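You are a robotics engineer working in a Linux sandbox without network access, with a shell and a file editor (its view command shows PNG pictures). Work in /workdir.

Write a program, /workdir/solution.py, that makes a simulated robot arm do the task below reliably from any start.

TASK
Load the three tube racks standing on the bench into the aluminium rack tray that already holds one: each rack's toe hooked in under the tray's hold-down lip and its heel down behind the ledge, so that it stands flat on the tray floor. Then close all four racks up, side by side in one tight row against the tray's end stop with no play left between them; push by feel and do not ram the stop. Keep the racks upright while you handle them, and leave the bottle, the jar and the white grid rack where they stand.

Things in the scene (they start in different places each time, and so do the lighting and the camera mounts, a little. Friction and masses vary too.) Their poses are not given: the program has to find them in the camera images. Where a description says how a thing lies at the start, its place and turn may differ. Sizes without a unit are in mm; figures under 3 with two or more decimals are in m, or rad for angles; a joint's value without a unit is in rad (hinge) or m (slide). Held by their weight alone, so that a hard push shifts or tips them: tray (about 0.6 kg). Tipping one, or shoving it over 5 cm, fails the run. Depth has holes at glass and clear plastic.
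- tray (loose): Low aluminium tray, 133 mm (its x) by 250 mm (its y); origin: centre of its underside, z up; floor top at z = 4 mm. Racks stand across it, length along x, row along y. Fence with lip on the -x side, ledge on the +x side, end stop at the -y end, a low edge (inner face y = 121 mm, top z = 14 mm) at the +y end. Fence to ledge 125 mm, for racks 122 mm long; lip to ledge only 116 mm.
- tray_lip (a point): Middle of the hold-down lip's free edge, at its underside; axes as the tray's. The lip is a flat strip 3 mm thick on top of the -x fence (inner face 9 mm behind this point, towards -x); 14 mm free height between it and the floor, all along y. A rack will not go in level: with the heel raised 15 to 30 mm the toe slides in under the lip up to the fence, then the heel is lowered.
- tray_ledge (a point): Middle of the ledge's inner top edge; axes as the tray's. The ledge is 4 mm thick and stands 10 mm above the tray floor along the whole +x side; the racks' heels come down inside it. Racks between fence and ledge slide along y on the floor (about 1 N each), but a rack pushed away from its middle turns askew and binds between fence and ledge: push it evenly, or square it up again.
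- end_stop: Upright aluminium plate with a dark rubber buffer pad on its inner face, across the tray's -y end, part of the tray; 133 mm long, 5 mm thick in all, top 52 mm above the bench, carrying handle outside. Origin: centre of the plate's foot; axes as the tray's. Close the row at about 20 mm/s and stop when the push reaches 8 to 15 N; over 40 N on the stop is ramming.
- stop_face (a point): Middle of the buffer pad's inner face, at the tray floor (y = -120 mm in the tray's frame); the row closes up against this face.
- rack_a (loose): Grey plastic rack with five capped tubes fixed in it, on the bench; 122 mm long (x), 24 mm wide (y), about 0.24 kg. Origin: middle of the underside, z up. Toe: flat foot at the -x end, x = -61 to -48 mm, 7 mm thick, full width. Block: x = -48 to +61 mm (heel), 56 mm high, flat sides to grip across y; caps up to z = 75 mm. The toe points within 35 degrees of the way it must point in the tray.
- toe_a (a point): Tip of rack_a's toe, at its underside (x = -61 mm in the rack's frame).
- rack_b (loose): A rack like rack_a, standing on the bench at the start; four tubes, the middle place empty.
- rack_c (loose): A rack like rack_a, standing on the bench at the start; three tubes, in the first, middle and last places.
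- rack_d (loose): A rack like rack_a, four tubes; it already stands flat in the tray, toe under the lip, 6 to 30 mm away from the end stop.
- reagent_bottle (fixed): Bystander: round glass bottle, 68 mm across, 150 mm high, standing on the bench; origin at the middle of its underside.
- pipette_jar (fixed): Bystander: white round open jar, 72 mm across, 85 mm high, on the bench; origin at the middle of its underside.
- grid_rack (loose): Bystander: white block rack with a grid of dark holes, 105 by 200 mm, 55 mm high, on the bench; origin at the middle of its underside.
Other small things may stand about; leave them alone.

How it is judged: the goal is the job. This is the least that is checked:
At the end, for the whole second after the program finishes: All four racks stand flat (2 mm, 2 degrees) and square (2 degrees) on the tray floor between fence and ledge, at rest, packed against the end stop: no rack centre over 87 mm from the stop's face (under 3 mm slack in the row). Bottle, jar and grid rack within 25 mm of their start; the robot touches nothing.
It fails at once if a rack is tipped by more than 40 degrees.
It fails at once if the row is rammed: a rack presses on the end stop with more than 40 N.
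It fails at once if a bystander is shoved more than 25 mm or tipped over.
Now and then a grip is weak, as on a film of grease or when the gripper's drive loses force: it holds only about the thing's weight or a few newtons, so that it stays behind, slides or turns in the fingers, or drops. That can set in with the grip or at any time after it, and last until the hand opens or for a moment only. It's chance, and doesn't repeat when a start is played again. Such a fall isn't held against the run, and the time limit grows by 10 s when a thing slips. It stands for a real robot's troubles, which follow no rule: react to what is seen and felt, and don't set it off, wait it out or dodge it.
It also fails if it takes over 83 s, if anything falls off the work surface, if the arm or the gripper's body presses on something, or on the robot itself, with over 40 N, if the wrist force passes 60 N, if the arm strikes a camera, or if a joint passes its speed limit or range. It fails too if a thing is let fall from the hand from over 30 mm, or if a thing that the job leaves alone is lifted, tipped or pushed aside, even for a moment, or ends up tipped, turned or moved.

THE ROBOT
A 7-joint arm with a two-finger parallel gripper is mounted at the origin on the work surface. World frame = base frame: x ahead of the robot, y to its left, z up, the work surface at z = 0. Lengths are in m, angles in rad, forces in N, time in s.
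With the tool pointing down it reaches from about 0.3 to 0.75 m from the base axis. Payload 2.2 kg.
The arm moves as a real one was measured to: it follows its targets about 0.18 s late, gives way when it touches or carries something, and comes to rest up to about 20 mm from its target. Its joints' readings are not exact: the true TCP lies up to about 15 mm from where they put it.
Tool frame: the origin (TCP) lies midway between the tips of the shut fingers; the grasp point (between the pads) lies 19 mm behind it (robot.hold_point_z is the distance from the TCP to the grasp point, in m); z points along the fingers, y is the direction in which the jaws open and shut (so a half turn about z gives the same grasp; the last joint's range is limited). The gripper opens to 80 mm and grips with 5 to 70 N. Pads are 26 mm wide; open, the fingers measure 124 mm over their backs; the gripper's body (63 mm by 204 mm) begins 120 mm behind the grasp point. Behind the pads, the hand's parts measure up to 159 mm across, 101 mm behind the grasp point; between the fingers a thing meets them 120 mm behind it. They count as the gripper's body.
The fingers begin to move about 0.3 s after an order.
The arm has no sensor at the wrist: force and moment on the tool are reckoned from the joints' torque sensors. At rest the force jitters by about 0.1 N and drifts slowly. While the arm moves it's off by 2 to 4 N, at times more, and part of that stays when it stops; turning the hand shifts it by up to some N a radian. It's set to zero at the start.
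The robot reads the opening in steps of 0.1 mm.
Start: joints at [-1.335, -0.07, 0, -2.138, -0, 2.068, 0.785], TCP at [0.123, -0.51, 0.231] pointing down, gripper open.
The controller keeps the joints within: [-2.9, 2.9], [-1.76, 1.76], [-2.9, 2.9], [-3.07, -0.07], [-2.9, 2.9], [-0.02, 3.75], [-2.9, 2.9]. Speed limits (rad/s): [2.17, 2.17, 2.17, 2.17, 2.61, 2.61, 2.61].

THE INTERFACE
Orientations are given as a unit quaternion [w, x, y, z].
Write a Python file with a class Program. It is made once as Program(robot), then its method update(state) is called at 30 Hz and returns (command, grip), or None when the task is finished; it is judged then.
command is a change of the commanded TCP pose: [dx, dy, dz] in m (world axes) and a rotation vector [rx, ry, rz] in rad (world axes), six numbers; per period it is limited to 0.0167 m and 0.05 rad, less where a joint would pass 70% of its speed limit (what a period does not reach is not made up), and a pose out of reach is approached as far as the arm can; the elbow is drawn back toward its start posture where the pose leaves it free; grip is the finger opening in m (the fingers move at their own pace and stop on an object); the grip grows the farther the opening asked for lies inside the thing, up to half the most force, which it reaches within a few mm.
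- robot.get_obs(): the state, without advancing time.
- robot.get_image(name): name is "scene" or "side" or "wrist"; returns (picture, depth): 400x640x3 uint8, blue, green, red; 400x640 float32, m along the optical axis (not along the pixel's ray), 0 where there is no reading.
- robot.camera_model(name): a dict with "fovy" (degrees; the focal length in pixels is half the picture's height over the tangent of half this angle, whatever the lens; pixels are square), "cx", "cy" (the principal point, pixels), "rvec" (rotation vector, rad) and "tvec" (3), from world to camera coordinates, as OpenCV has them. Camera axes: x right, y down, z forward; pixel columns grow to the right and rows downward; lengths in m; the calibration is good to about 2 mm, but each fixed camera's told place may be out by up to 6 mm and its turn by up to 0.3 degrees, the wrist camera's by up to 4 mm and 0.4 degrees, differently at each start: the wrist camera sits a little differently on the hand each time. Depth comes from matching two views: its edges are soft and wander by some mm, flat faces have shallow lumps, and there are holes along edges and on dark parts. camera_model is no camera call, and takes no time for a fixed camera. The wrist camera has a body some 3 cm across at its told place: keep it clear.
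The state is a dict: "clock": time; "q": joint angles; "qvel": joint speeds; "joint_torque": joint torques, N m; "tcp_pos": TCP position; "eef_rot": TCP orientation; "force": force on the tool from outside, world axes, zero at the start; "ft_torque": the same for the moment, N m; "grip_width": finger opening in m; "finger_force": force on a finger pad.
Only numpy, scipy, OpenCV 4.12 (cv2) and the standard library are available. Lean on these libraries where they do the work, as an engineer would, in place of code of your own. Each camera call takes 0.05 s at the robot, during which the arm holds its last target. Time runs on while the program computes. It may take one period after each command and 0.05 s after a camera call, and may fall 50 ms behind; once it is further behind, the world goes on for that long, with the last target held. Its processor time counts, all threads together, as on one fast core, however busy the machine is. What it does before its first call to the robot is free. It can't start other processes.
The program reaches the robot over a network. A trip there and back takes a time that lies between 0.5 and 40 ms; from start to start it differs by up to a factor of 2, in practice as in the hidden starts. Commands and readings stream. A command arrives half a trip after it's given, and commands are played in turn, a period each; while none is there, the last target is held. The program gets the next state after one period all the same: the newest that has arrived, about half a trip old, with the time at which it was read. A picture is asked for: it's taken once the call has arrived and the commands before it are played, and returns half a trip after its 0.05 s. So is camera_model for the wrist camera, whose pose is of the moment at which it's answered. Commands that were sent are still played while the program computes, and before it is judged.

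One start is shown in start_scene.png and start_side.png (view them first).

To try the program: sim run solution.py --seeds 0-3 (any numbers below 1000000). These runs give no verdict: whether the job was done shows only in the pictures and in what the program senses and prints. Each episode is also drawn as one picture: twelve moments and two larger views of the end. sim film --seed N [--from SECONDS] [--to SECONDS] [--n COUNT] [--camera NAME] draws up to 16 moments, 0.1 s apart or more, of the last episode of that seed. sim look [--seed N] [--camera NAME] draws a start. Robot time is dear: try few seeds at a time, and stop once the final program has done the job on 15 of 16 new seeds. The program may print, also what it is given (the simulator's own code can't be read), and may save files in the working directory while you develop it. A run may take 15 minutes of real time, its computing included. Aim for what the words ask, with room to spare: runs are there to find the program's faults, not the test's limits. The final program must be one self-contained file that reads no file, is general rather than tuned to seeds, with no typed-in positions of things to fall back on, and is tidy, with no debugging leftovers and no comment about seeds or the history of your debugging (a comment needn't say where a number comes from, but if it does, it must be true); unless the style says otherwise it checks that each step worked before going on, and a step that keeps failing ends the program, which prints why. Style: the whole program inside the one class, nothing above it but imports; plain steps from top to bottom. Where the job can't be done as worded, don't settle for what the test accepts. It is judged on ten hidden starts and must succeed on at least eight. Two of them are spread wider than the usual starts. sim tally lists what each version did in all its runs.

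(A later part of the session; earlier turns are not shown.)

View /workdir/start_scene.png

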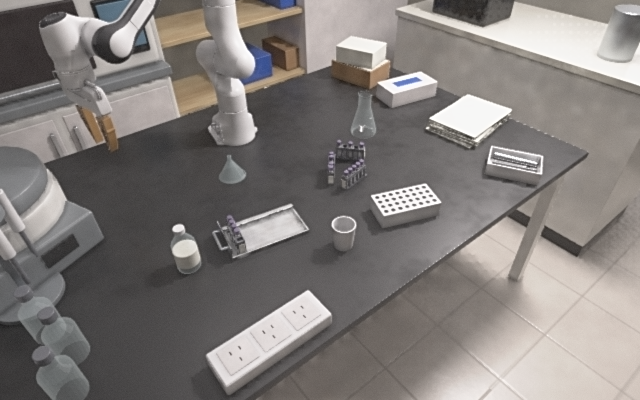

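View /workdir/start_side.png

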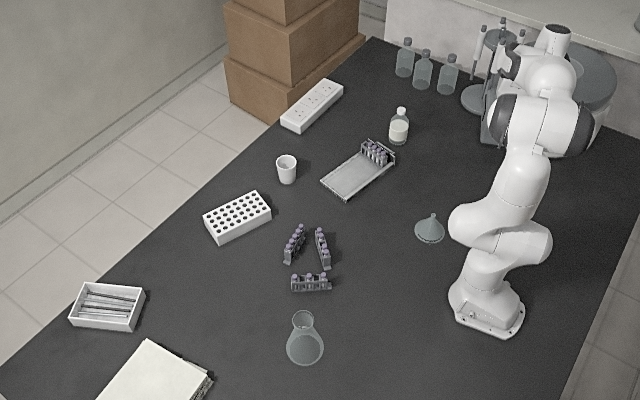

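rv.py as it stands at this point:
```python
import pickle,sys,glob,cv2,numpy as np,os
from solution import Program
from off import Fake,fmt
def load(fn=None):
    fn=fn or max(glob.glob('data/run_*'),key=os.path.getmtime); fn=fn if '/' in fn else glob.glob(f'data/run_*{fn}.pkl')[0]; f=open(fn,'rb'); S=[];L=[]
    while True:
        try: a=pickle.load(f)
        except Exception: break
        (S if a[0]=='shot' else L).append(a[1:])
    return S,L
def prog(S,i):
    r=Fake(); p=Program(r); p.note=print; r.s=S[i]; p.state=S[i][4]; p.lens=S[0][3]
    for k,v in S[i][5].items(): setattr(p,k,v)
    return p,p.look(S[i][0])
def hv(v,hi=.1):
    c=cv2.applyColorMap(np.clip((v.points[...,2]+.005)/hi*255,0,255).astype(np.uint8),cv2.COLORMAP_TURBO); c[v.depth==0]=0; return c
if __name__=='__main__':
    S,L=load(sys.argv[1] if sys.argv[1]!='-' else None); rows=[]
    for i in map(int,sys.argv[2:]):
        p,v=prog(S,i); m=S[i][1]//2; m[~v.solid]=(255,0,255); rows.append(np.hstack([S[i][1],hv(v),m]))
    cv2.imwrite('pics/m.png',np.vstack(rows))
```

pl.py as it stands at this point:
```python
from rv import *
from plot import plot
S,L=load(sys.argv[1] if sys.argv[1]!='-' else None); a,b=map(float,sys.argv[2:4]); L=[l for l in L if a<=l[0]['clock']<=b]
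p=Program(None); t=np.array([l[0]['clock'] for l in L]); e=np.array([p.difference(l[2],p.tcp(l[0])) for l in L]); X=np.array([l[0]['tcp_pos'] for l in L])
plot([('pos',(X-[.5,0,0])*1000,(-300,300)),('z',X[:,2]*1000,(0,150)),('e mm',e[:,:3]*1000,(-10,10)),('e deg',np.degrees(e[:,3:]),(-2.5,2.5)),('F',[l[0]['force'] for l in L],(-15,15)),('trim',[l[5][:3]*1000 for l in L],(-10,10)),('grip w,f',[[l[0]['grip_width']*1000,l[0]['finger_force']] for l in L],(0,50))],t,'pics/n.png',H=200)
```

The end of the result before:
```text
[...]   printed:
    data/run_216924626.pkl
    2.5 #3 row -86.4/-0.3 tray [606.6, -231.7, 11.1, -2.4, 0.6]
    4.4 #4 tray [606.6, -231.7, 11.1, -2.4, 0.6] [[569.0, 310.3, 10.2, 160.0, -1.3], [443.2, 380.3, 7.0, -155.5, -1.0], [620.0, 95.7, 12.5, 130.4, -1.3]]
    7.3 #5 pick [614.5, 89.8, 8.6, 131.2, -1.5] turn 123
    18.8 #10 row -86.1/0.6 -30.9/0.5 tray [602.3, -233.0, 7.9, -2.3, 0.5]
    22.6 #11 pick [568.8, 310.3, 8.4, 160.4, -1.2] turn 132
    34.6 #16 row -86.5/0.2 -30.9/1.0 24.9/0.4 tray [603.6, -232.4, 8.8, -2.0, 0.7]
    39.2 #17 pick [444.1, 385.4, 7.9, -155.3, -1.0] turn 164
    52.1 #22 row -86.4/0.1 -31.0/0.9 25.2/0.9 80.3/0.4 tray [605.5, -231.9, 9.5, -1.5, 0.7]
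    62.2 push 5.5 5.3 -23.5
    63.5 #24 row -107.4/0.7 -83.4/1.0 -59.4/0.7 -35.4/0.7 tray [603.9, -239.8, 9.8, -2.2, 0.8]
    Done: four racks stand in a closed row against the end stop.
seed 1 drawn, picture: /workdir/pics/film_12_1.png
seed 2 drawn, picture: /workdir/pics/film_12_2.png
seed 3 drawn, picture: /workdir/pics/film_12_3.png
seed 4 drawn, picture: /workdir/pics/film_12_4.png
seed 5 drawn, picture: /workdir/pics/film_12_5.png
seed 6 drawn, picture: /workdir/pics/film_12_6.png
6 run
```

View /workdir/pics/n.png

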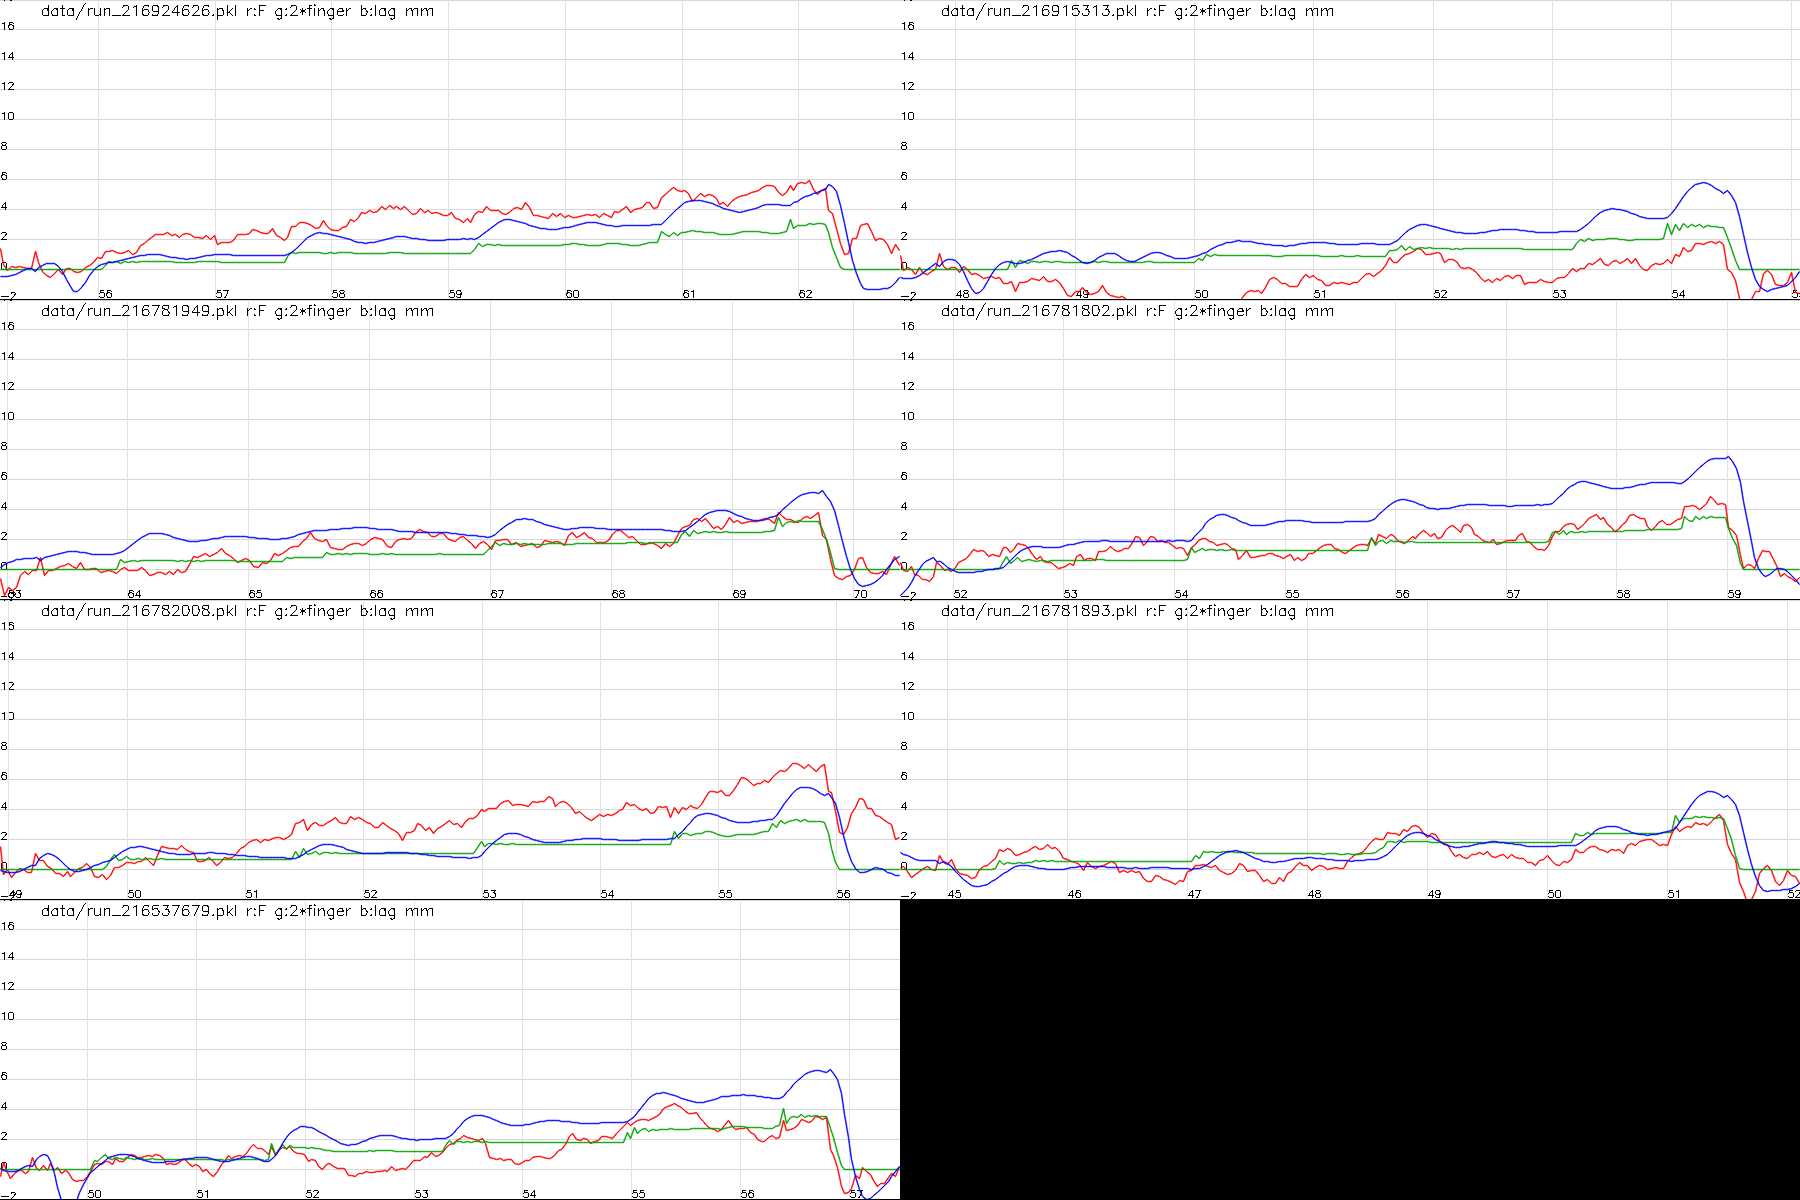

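```bash
cd /workdir; cat > stats.py <<'E'
from rv import *
for fn in sys.argv[1:]:
    S,L=load(fn); p=Program(None); q=np.array([l[0]['q'] for l in L]); X=np.array([l[0]['tcp_pos'] for l in L]); R=np.array([l[1][:3,3] for l in L]); t=np.array([l[0]['clock'] for l in L])
    ok=np.convolve(np.diff(t,prepend=0)>.04,np.ones(12))[:len(t)]==0; ok&=t>6
    d=np.arange(2,5,.1); e=[np.mean((np.interp(np.arange(len(t))-k,np.arange(len(t)),R[:,2])-X[:,2])[ok]**2) for k in d]
    print(fn,'delay %.1f'%d[np.argmin(e)],'q7 %.2f %.2f'%(q[:,6].min(),q[:,6].max()),'q4max %.2f q6max %.2f'%(q[:,3].max(),q[:,5].max()))
    out=[]
    for i,s in enumerate(S):
        if s[4]['finger_force']>10:
            p,v=prog(S,i); c=p.find_caps(v,np.linalg.inv(v.bench)@v.hand@p.held,.065,.12); c=c[(abs(c[:,1])<.009)]; c=c[np.argsort(c[:,0])]
            k=np.polyfit(c[:,0],c[:,1],1); out.append('%.1f/%.1f/w%.1f'%(np.degrees(k[0]),k[1]*1000,s[4]['grip_width']*1000))
    print('  ',*out)
E
python3 stats.py $(ls -t data/run_* | head -7); python3 pl.py 216781949 22 48; sim film --seed 4 --from 23 --to 27.5 --n 12 --camera wrist
```

View /workdir/pics/n.png

```text
data/run_216924626.pkl delay 3.2 q7 -2.03 2.31 q4max -1.69 q6max 2.72
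   0.8/-0.3/w22.2 0.5/-0.0/w22.2 0.7/-0.1/w22.2 0.6/-0.3/w22.2 1.1/-0.2/w22.2 1.1/-0.4/w22.2 0.3/0.1/w22.2 1.2/-0.4/w22.2 0.7/-0.1/w22.2 0.3/0.1/w22.2 0.6/-0.0/w22.2 0.5/-0.1/w22.2
data/run_216915313.pkl delay 3.2 q7 0.34 2.85 q4max -1.56 q6max 2.70
   0.3/-0.1/w22.4 0.4/-0.1/w22.4 0.2/-0.0/w22.4 0.9/-0.4/w22.4 0.1/-0.1/w22.4 -0.0/0.2/w22.4 0.0/0.1/w22.4 0.9/-0.4/w22.4 0.0/-0.1/w22.4 0.5/-0.3/w22.4 0.3/-0.3/w22.4 1.0/-0.6/w22.4
data/run_216781949.pkl delay 3.2 q7 -2.74 2.75 q4max -1.46 q6max 2.85
   1.0/-0.2/w22.4 0.4/0.2/w22.4 1.0/-0.2/w22.4 0.4/0.2/w22.4 3.9/-0.3/w23.1 4.1/-0.2/w23.1 4.0/-0.2/w23.1 4.0/-0.3/w23.1 0.8/-0.2/w22.1 0.5/-0.1/w22.4 1.2/-0.5/w22.4 0.1/0.1/w22.4 0.8/-0.2/w22.4
data/run_216781802.pkl delay 3.2 q7 -1.78 2.52 q4max -1.49 q6max 2.91
   -0.1/-0.2/w22.2 -0.3/0.0/w22.2 -0.5/0.1/w22.2 -0.4/-0.0/w22.2 -0.5/-0.2/w22.4 -0.4/-0.1/w22.4 -0.3/-0.1/w22.4 -0.2/-0.1/w22.4 -0.3/0.2/w22.4 -0.2/0.0/w22.4 0.2/-0.1/w22.4 -0.4/0.1/w22.4
data/run_216782008.pkl delay 3.2 q7 -1.22 2.07 q4max -1.77 q6max 2.71
   0.2/0.1/w22.2 0.3/-0.0/w22.2 0.2/0.0/w22.2 0.2/0.0/w22.2 -0.1/0.2/w22.2 -0.1/0.1/w22.2 -0.2/0.0/w22.2 0.0/0.0/w22.2 -0.1/-0.1/w22.2 -0.1/0.0/w22.2 -0.1/-0.1/w22.2 0.1/-0.1/w22.2
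data/run_216781893.pkl delay 3.2 q7 0.41 2.82 q4max -1.73 q6max 2.79
   0.4/0.0/w22.2 0.4/0.0/w22.2 1.1/-0.3/w22.2 0.5/-0.1/w22.2 1.2/-0.3/w22.2 0.6/0.0/w22.2 0.3/-0.0/w22.2 0.5/-0.0/w22.2 -3.3/0.2/w22.7 -2.9/0.2/w22.7 -3.0/0.4/w22.7 -2.9/0.2/w22.7
data/run_216537679.pkl delay 3.2 q7 0.42 2.78 q4max -1.39 q6max 2.72
   0.6/-0.3/w22.2 1.9/-1.0/w22.2 1.0/-0.5/w22.2 1.3/-0.8/w22.2 1.4/-0.8/w22.2 1.7/-1.2/w22.2 1.2/-0.7/w22.2 1.1/-0.6/w22.2 0.8/-0.2/w22.2 1.3/-0.5/w22.2 1.6/-0.6/w22.2 1.5/-0.6/w22.2
picture: /workdir/pics/part_0_4.png
```

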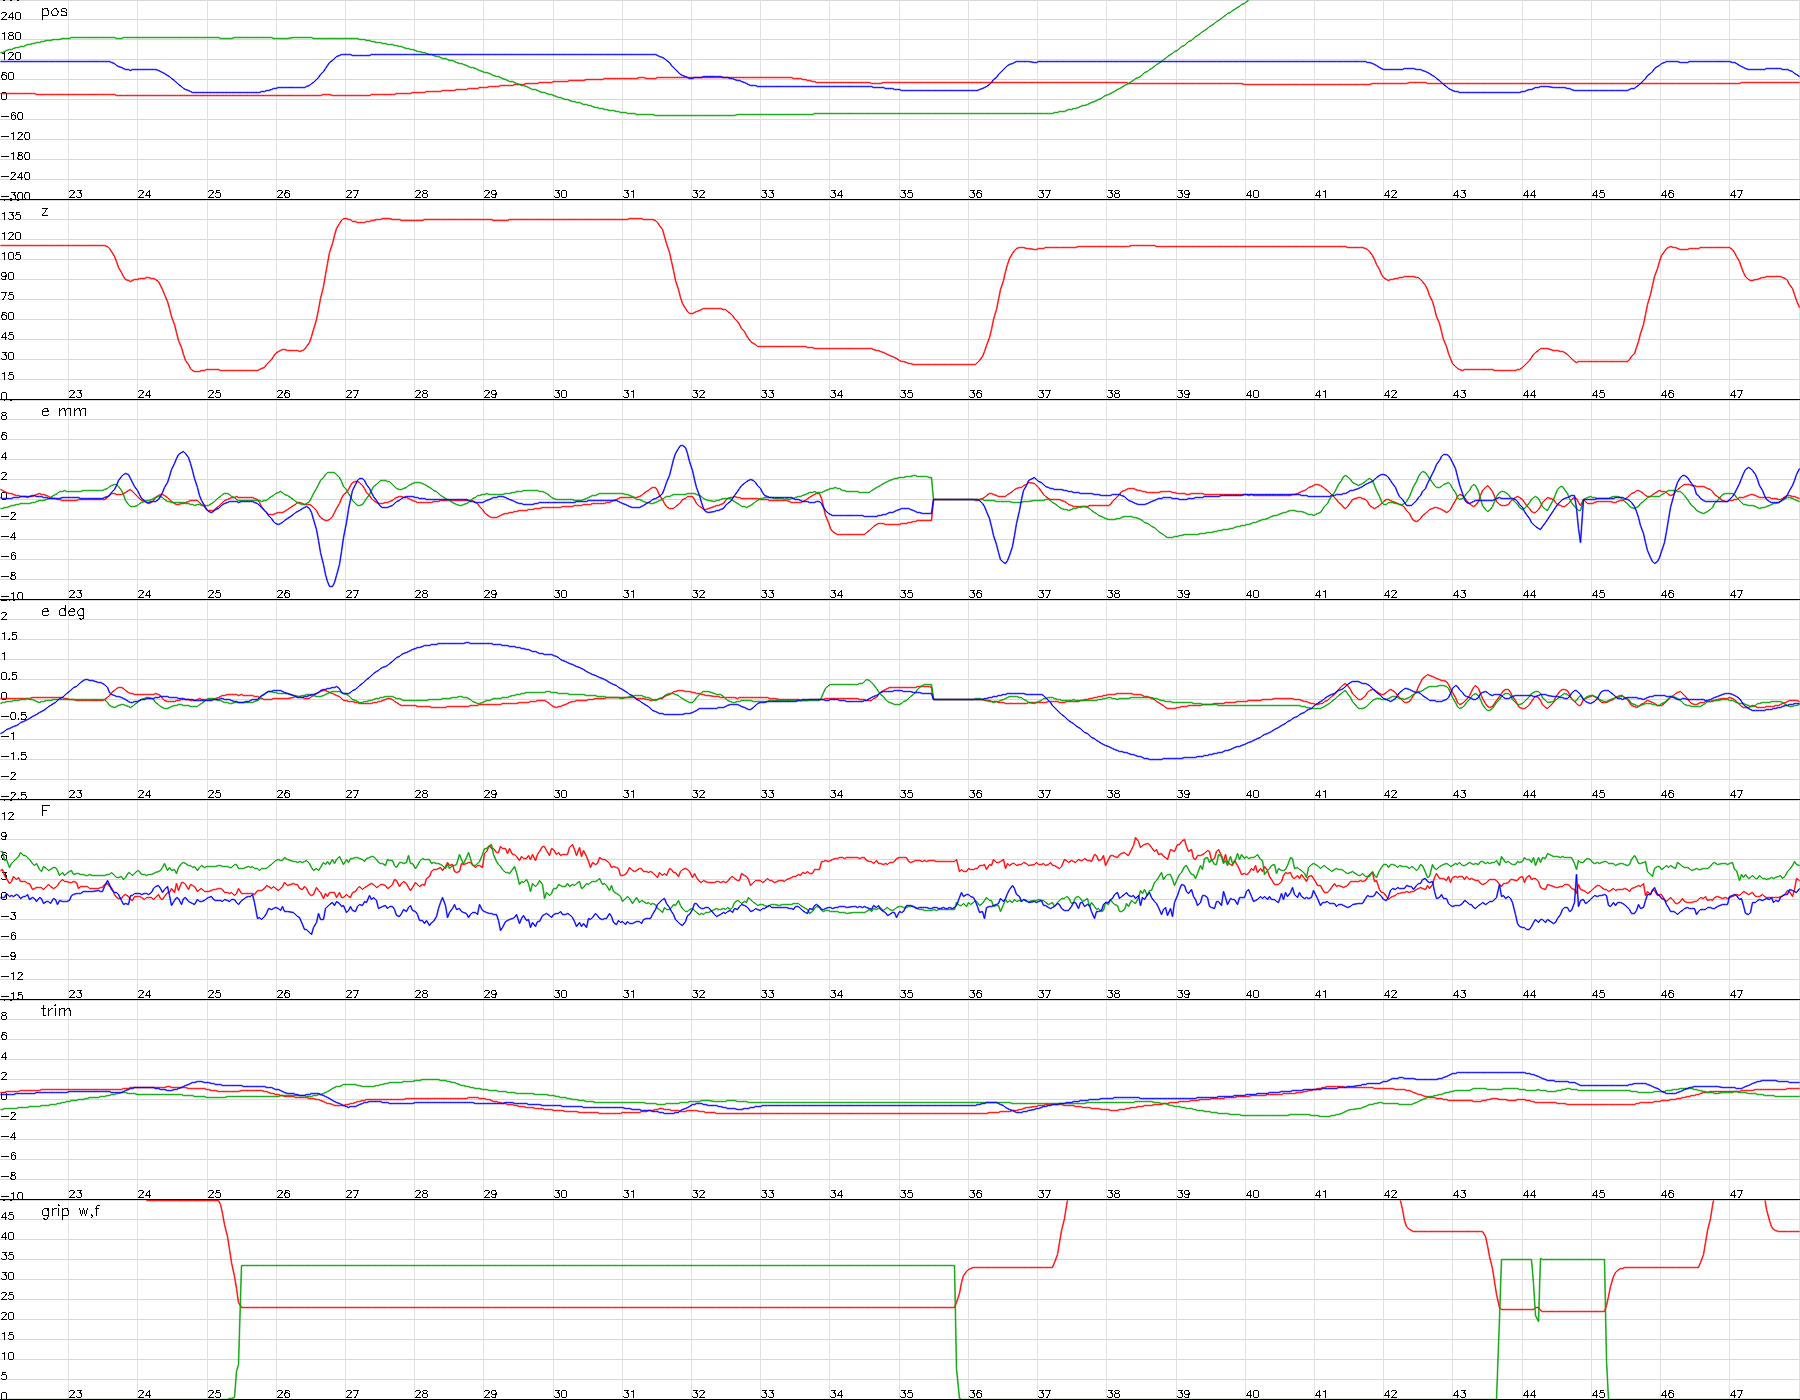

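```bash
cd /workdir; python3 - <<'E'
from rv import *
S,L=load('216915313'); p=Program(None)
for l in L[::5]:
    if 18.8<l[0]['clock']<25: print('%.1f'%l[0]['clock'],l[0]['q'],'%.2f'%(np.pi/4-p.wrist_turn(l[2])))
for fn in sorted(glob.glob('data/run_*'),key=os.path.getmtime)[-7:]:
    S,L=load(fn); o=[]
    for i in range(5,len(S)-1):
        if S[i][4]['grip_width']>.07 and S[i+1][4]['finger_force']>10:
            p,v=prog(S,i); r=min(p.find_racks(v),key=lambda r:p.distance(r,v.hand)); P=p.local(np.linalg.inv(v.bench)@r,v.points[v.solid])
            P=P[(P[:,2]>.02)&(P[:,2]<.09)]; d=np.hypot(np.maximum(abs(P[:,0])-.061,0),np.maximum(abs(P[:,1])-.012,0)); d=np.sort(d[d>.012]); o.append(d[60]*1000)
    print(fn,np.array(o))
E
```

```text
19.0 [-0.16  0.1   0.02 -2.25 -0.02  2.35  1.5 ] 1.51
19.1 [-0.11  0.04  0.06 -2.32 -0.02  2.36  1.75] 1.82
19.3 [-0.06  0.    0.1  -2.38 -0.02  2.38  2.01] 2.11
19.5 [-0.01 -0.03  0.15 -2.42 -0.01  2.39  2.26] 2.38
19.6 [ 0.04 -0.06  0.2  -2.45  0.01  2.39  2.5 ] 2.60
19.8 [ 0.08 -0.07  0.25 -2.46  0.02  2.4   2.73] 2.74
20.0 [ 0.09 -0.07  0.27 -2.46  0.02  2.4   2.79] 2.78
20.2 [ 0.08 -0.07  0.25 -2.46  0.02  2.4   2.77] 2.78
20.4 [ 0.08 -0.06  0.26 -2.47  0.02  2.42  2.77] 2.78
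20.5 [ 0.08 -0.04  0.26 -2.51 -0.01  2.49  2.79] 2.78
20.7 [ 0.08 -0.04  0.26 -2.52 -0.01  2.49  2.8 ] 2.78
20.9 [ 0.08 -0.04  0.26 -2.51 -0.01  2.49  2.8 ] 2.78
21.0 [ 0.08 -0.04  0.26 -2.51 -0.01  2.49  2.8 ] 2.78
21.2 [ 0.08 -0.01  0.26 -2.52 -0.02  2.52  2.8 ] 2.78
21.4 [ 0.09  0.06  0.25 -2.53 -0.06  2.6   2.83] 2.78
21.5 [ 0.14  0.12  0.19 -2.53 -0.08  2.66  2.84] 2.78
21.7 [ 0.18  0.14  0.16 -2.53 -0.08  2.68  2.85] 2.78
21.9 [ 0.19  0.13  0.14 -2.53 -0.08  2.68  2.85] 2.78
22.0 [ 0.19  0.13  0.14 -2.53 -0.08  2.68  2.85] 2.78
22.2 [ 0.2   0.13  0.13 -2.53 -0.08  2.68  2.85] 2.78
22.4 [ 0.21  0.13  0.13 -2.53 -0.08  2.68  2.85] 2.78
22.5 [ 0.21  0.13  0.12 -2.53 -0.07  2.68  2.84] 2.78
22.7 [ 0.22  0.1   0.11 -2.53 -0.06  2.65  2.84] 2.78
22.9 [ 0.23  0.09  0.11 -2.53 -0.06  2.64  2.83] 2.78
23.1 [ 0.24  0.09  0.1  -2.53 -0.05  2.64  2.83] 2.78
23.2 [ 0.24  0.07  0.1  -2.53 -0.05  2.61  2.83] 2.78
23.4 [ 0.24 -0.02  0.1  -2.51 -0.03  2.5   2.81] 2.78
23.6 [ 0.25 -0.11  0.1  -2.49 -0.01  2.4   2.8 ] 2.78
23.7 [ 0.25 -0.13  0.07 -2.48 -0.01  2.36  2.73] 2.72
23.9 [ 0.24 -0.11  0.04 -2.46 -0.03  2.36  2.6 ] 2.59
24.1 [ 0.21 -0.08 -0.   -2.43 -0.05  2.36  2.42] 2.40
24.2 [ 0.17 -0.05 -0.05 -2.39 -0.08  2.36  2.2 ] 2.16
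24.4 [ 0.13 -0.02 -0.09 -2.35 -0.09  2.37  1.97] 1.90
24.6 [ 0.08  0.03 -0.12 -2.31 -0.09  2.4   1.72] 1.62
24.7 [ 0.03  0.08 -0.14 -2.25 -0.09  2.42  1.48] 1.36
24.9 [-0.03  0.13 -0.14 -2.19 -0.07  2.44  1.25] 1.11
data/run_216537679.pkl [37.8  43.32 45.08]
data/run_216781893.pkl [46.85 41.43 45.64]
data/run_216782008.pkl [47.98 43.   49.95]
data/run_216781802.pkl [53.87 52.48 48.81]
data/run_216781949.pkl [47.65 45.36 46.51]
data/run_216915313.pkl [49.6  48.87 42.3 ]
data/run_216924626.pkl [47.91 42.62 44.36]
```

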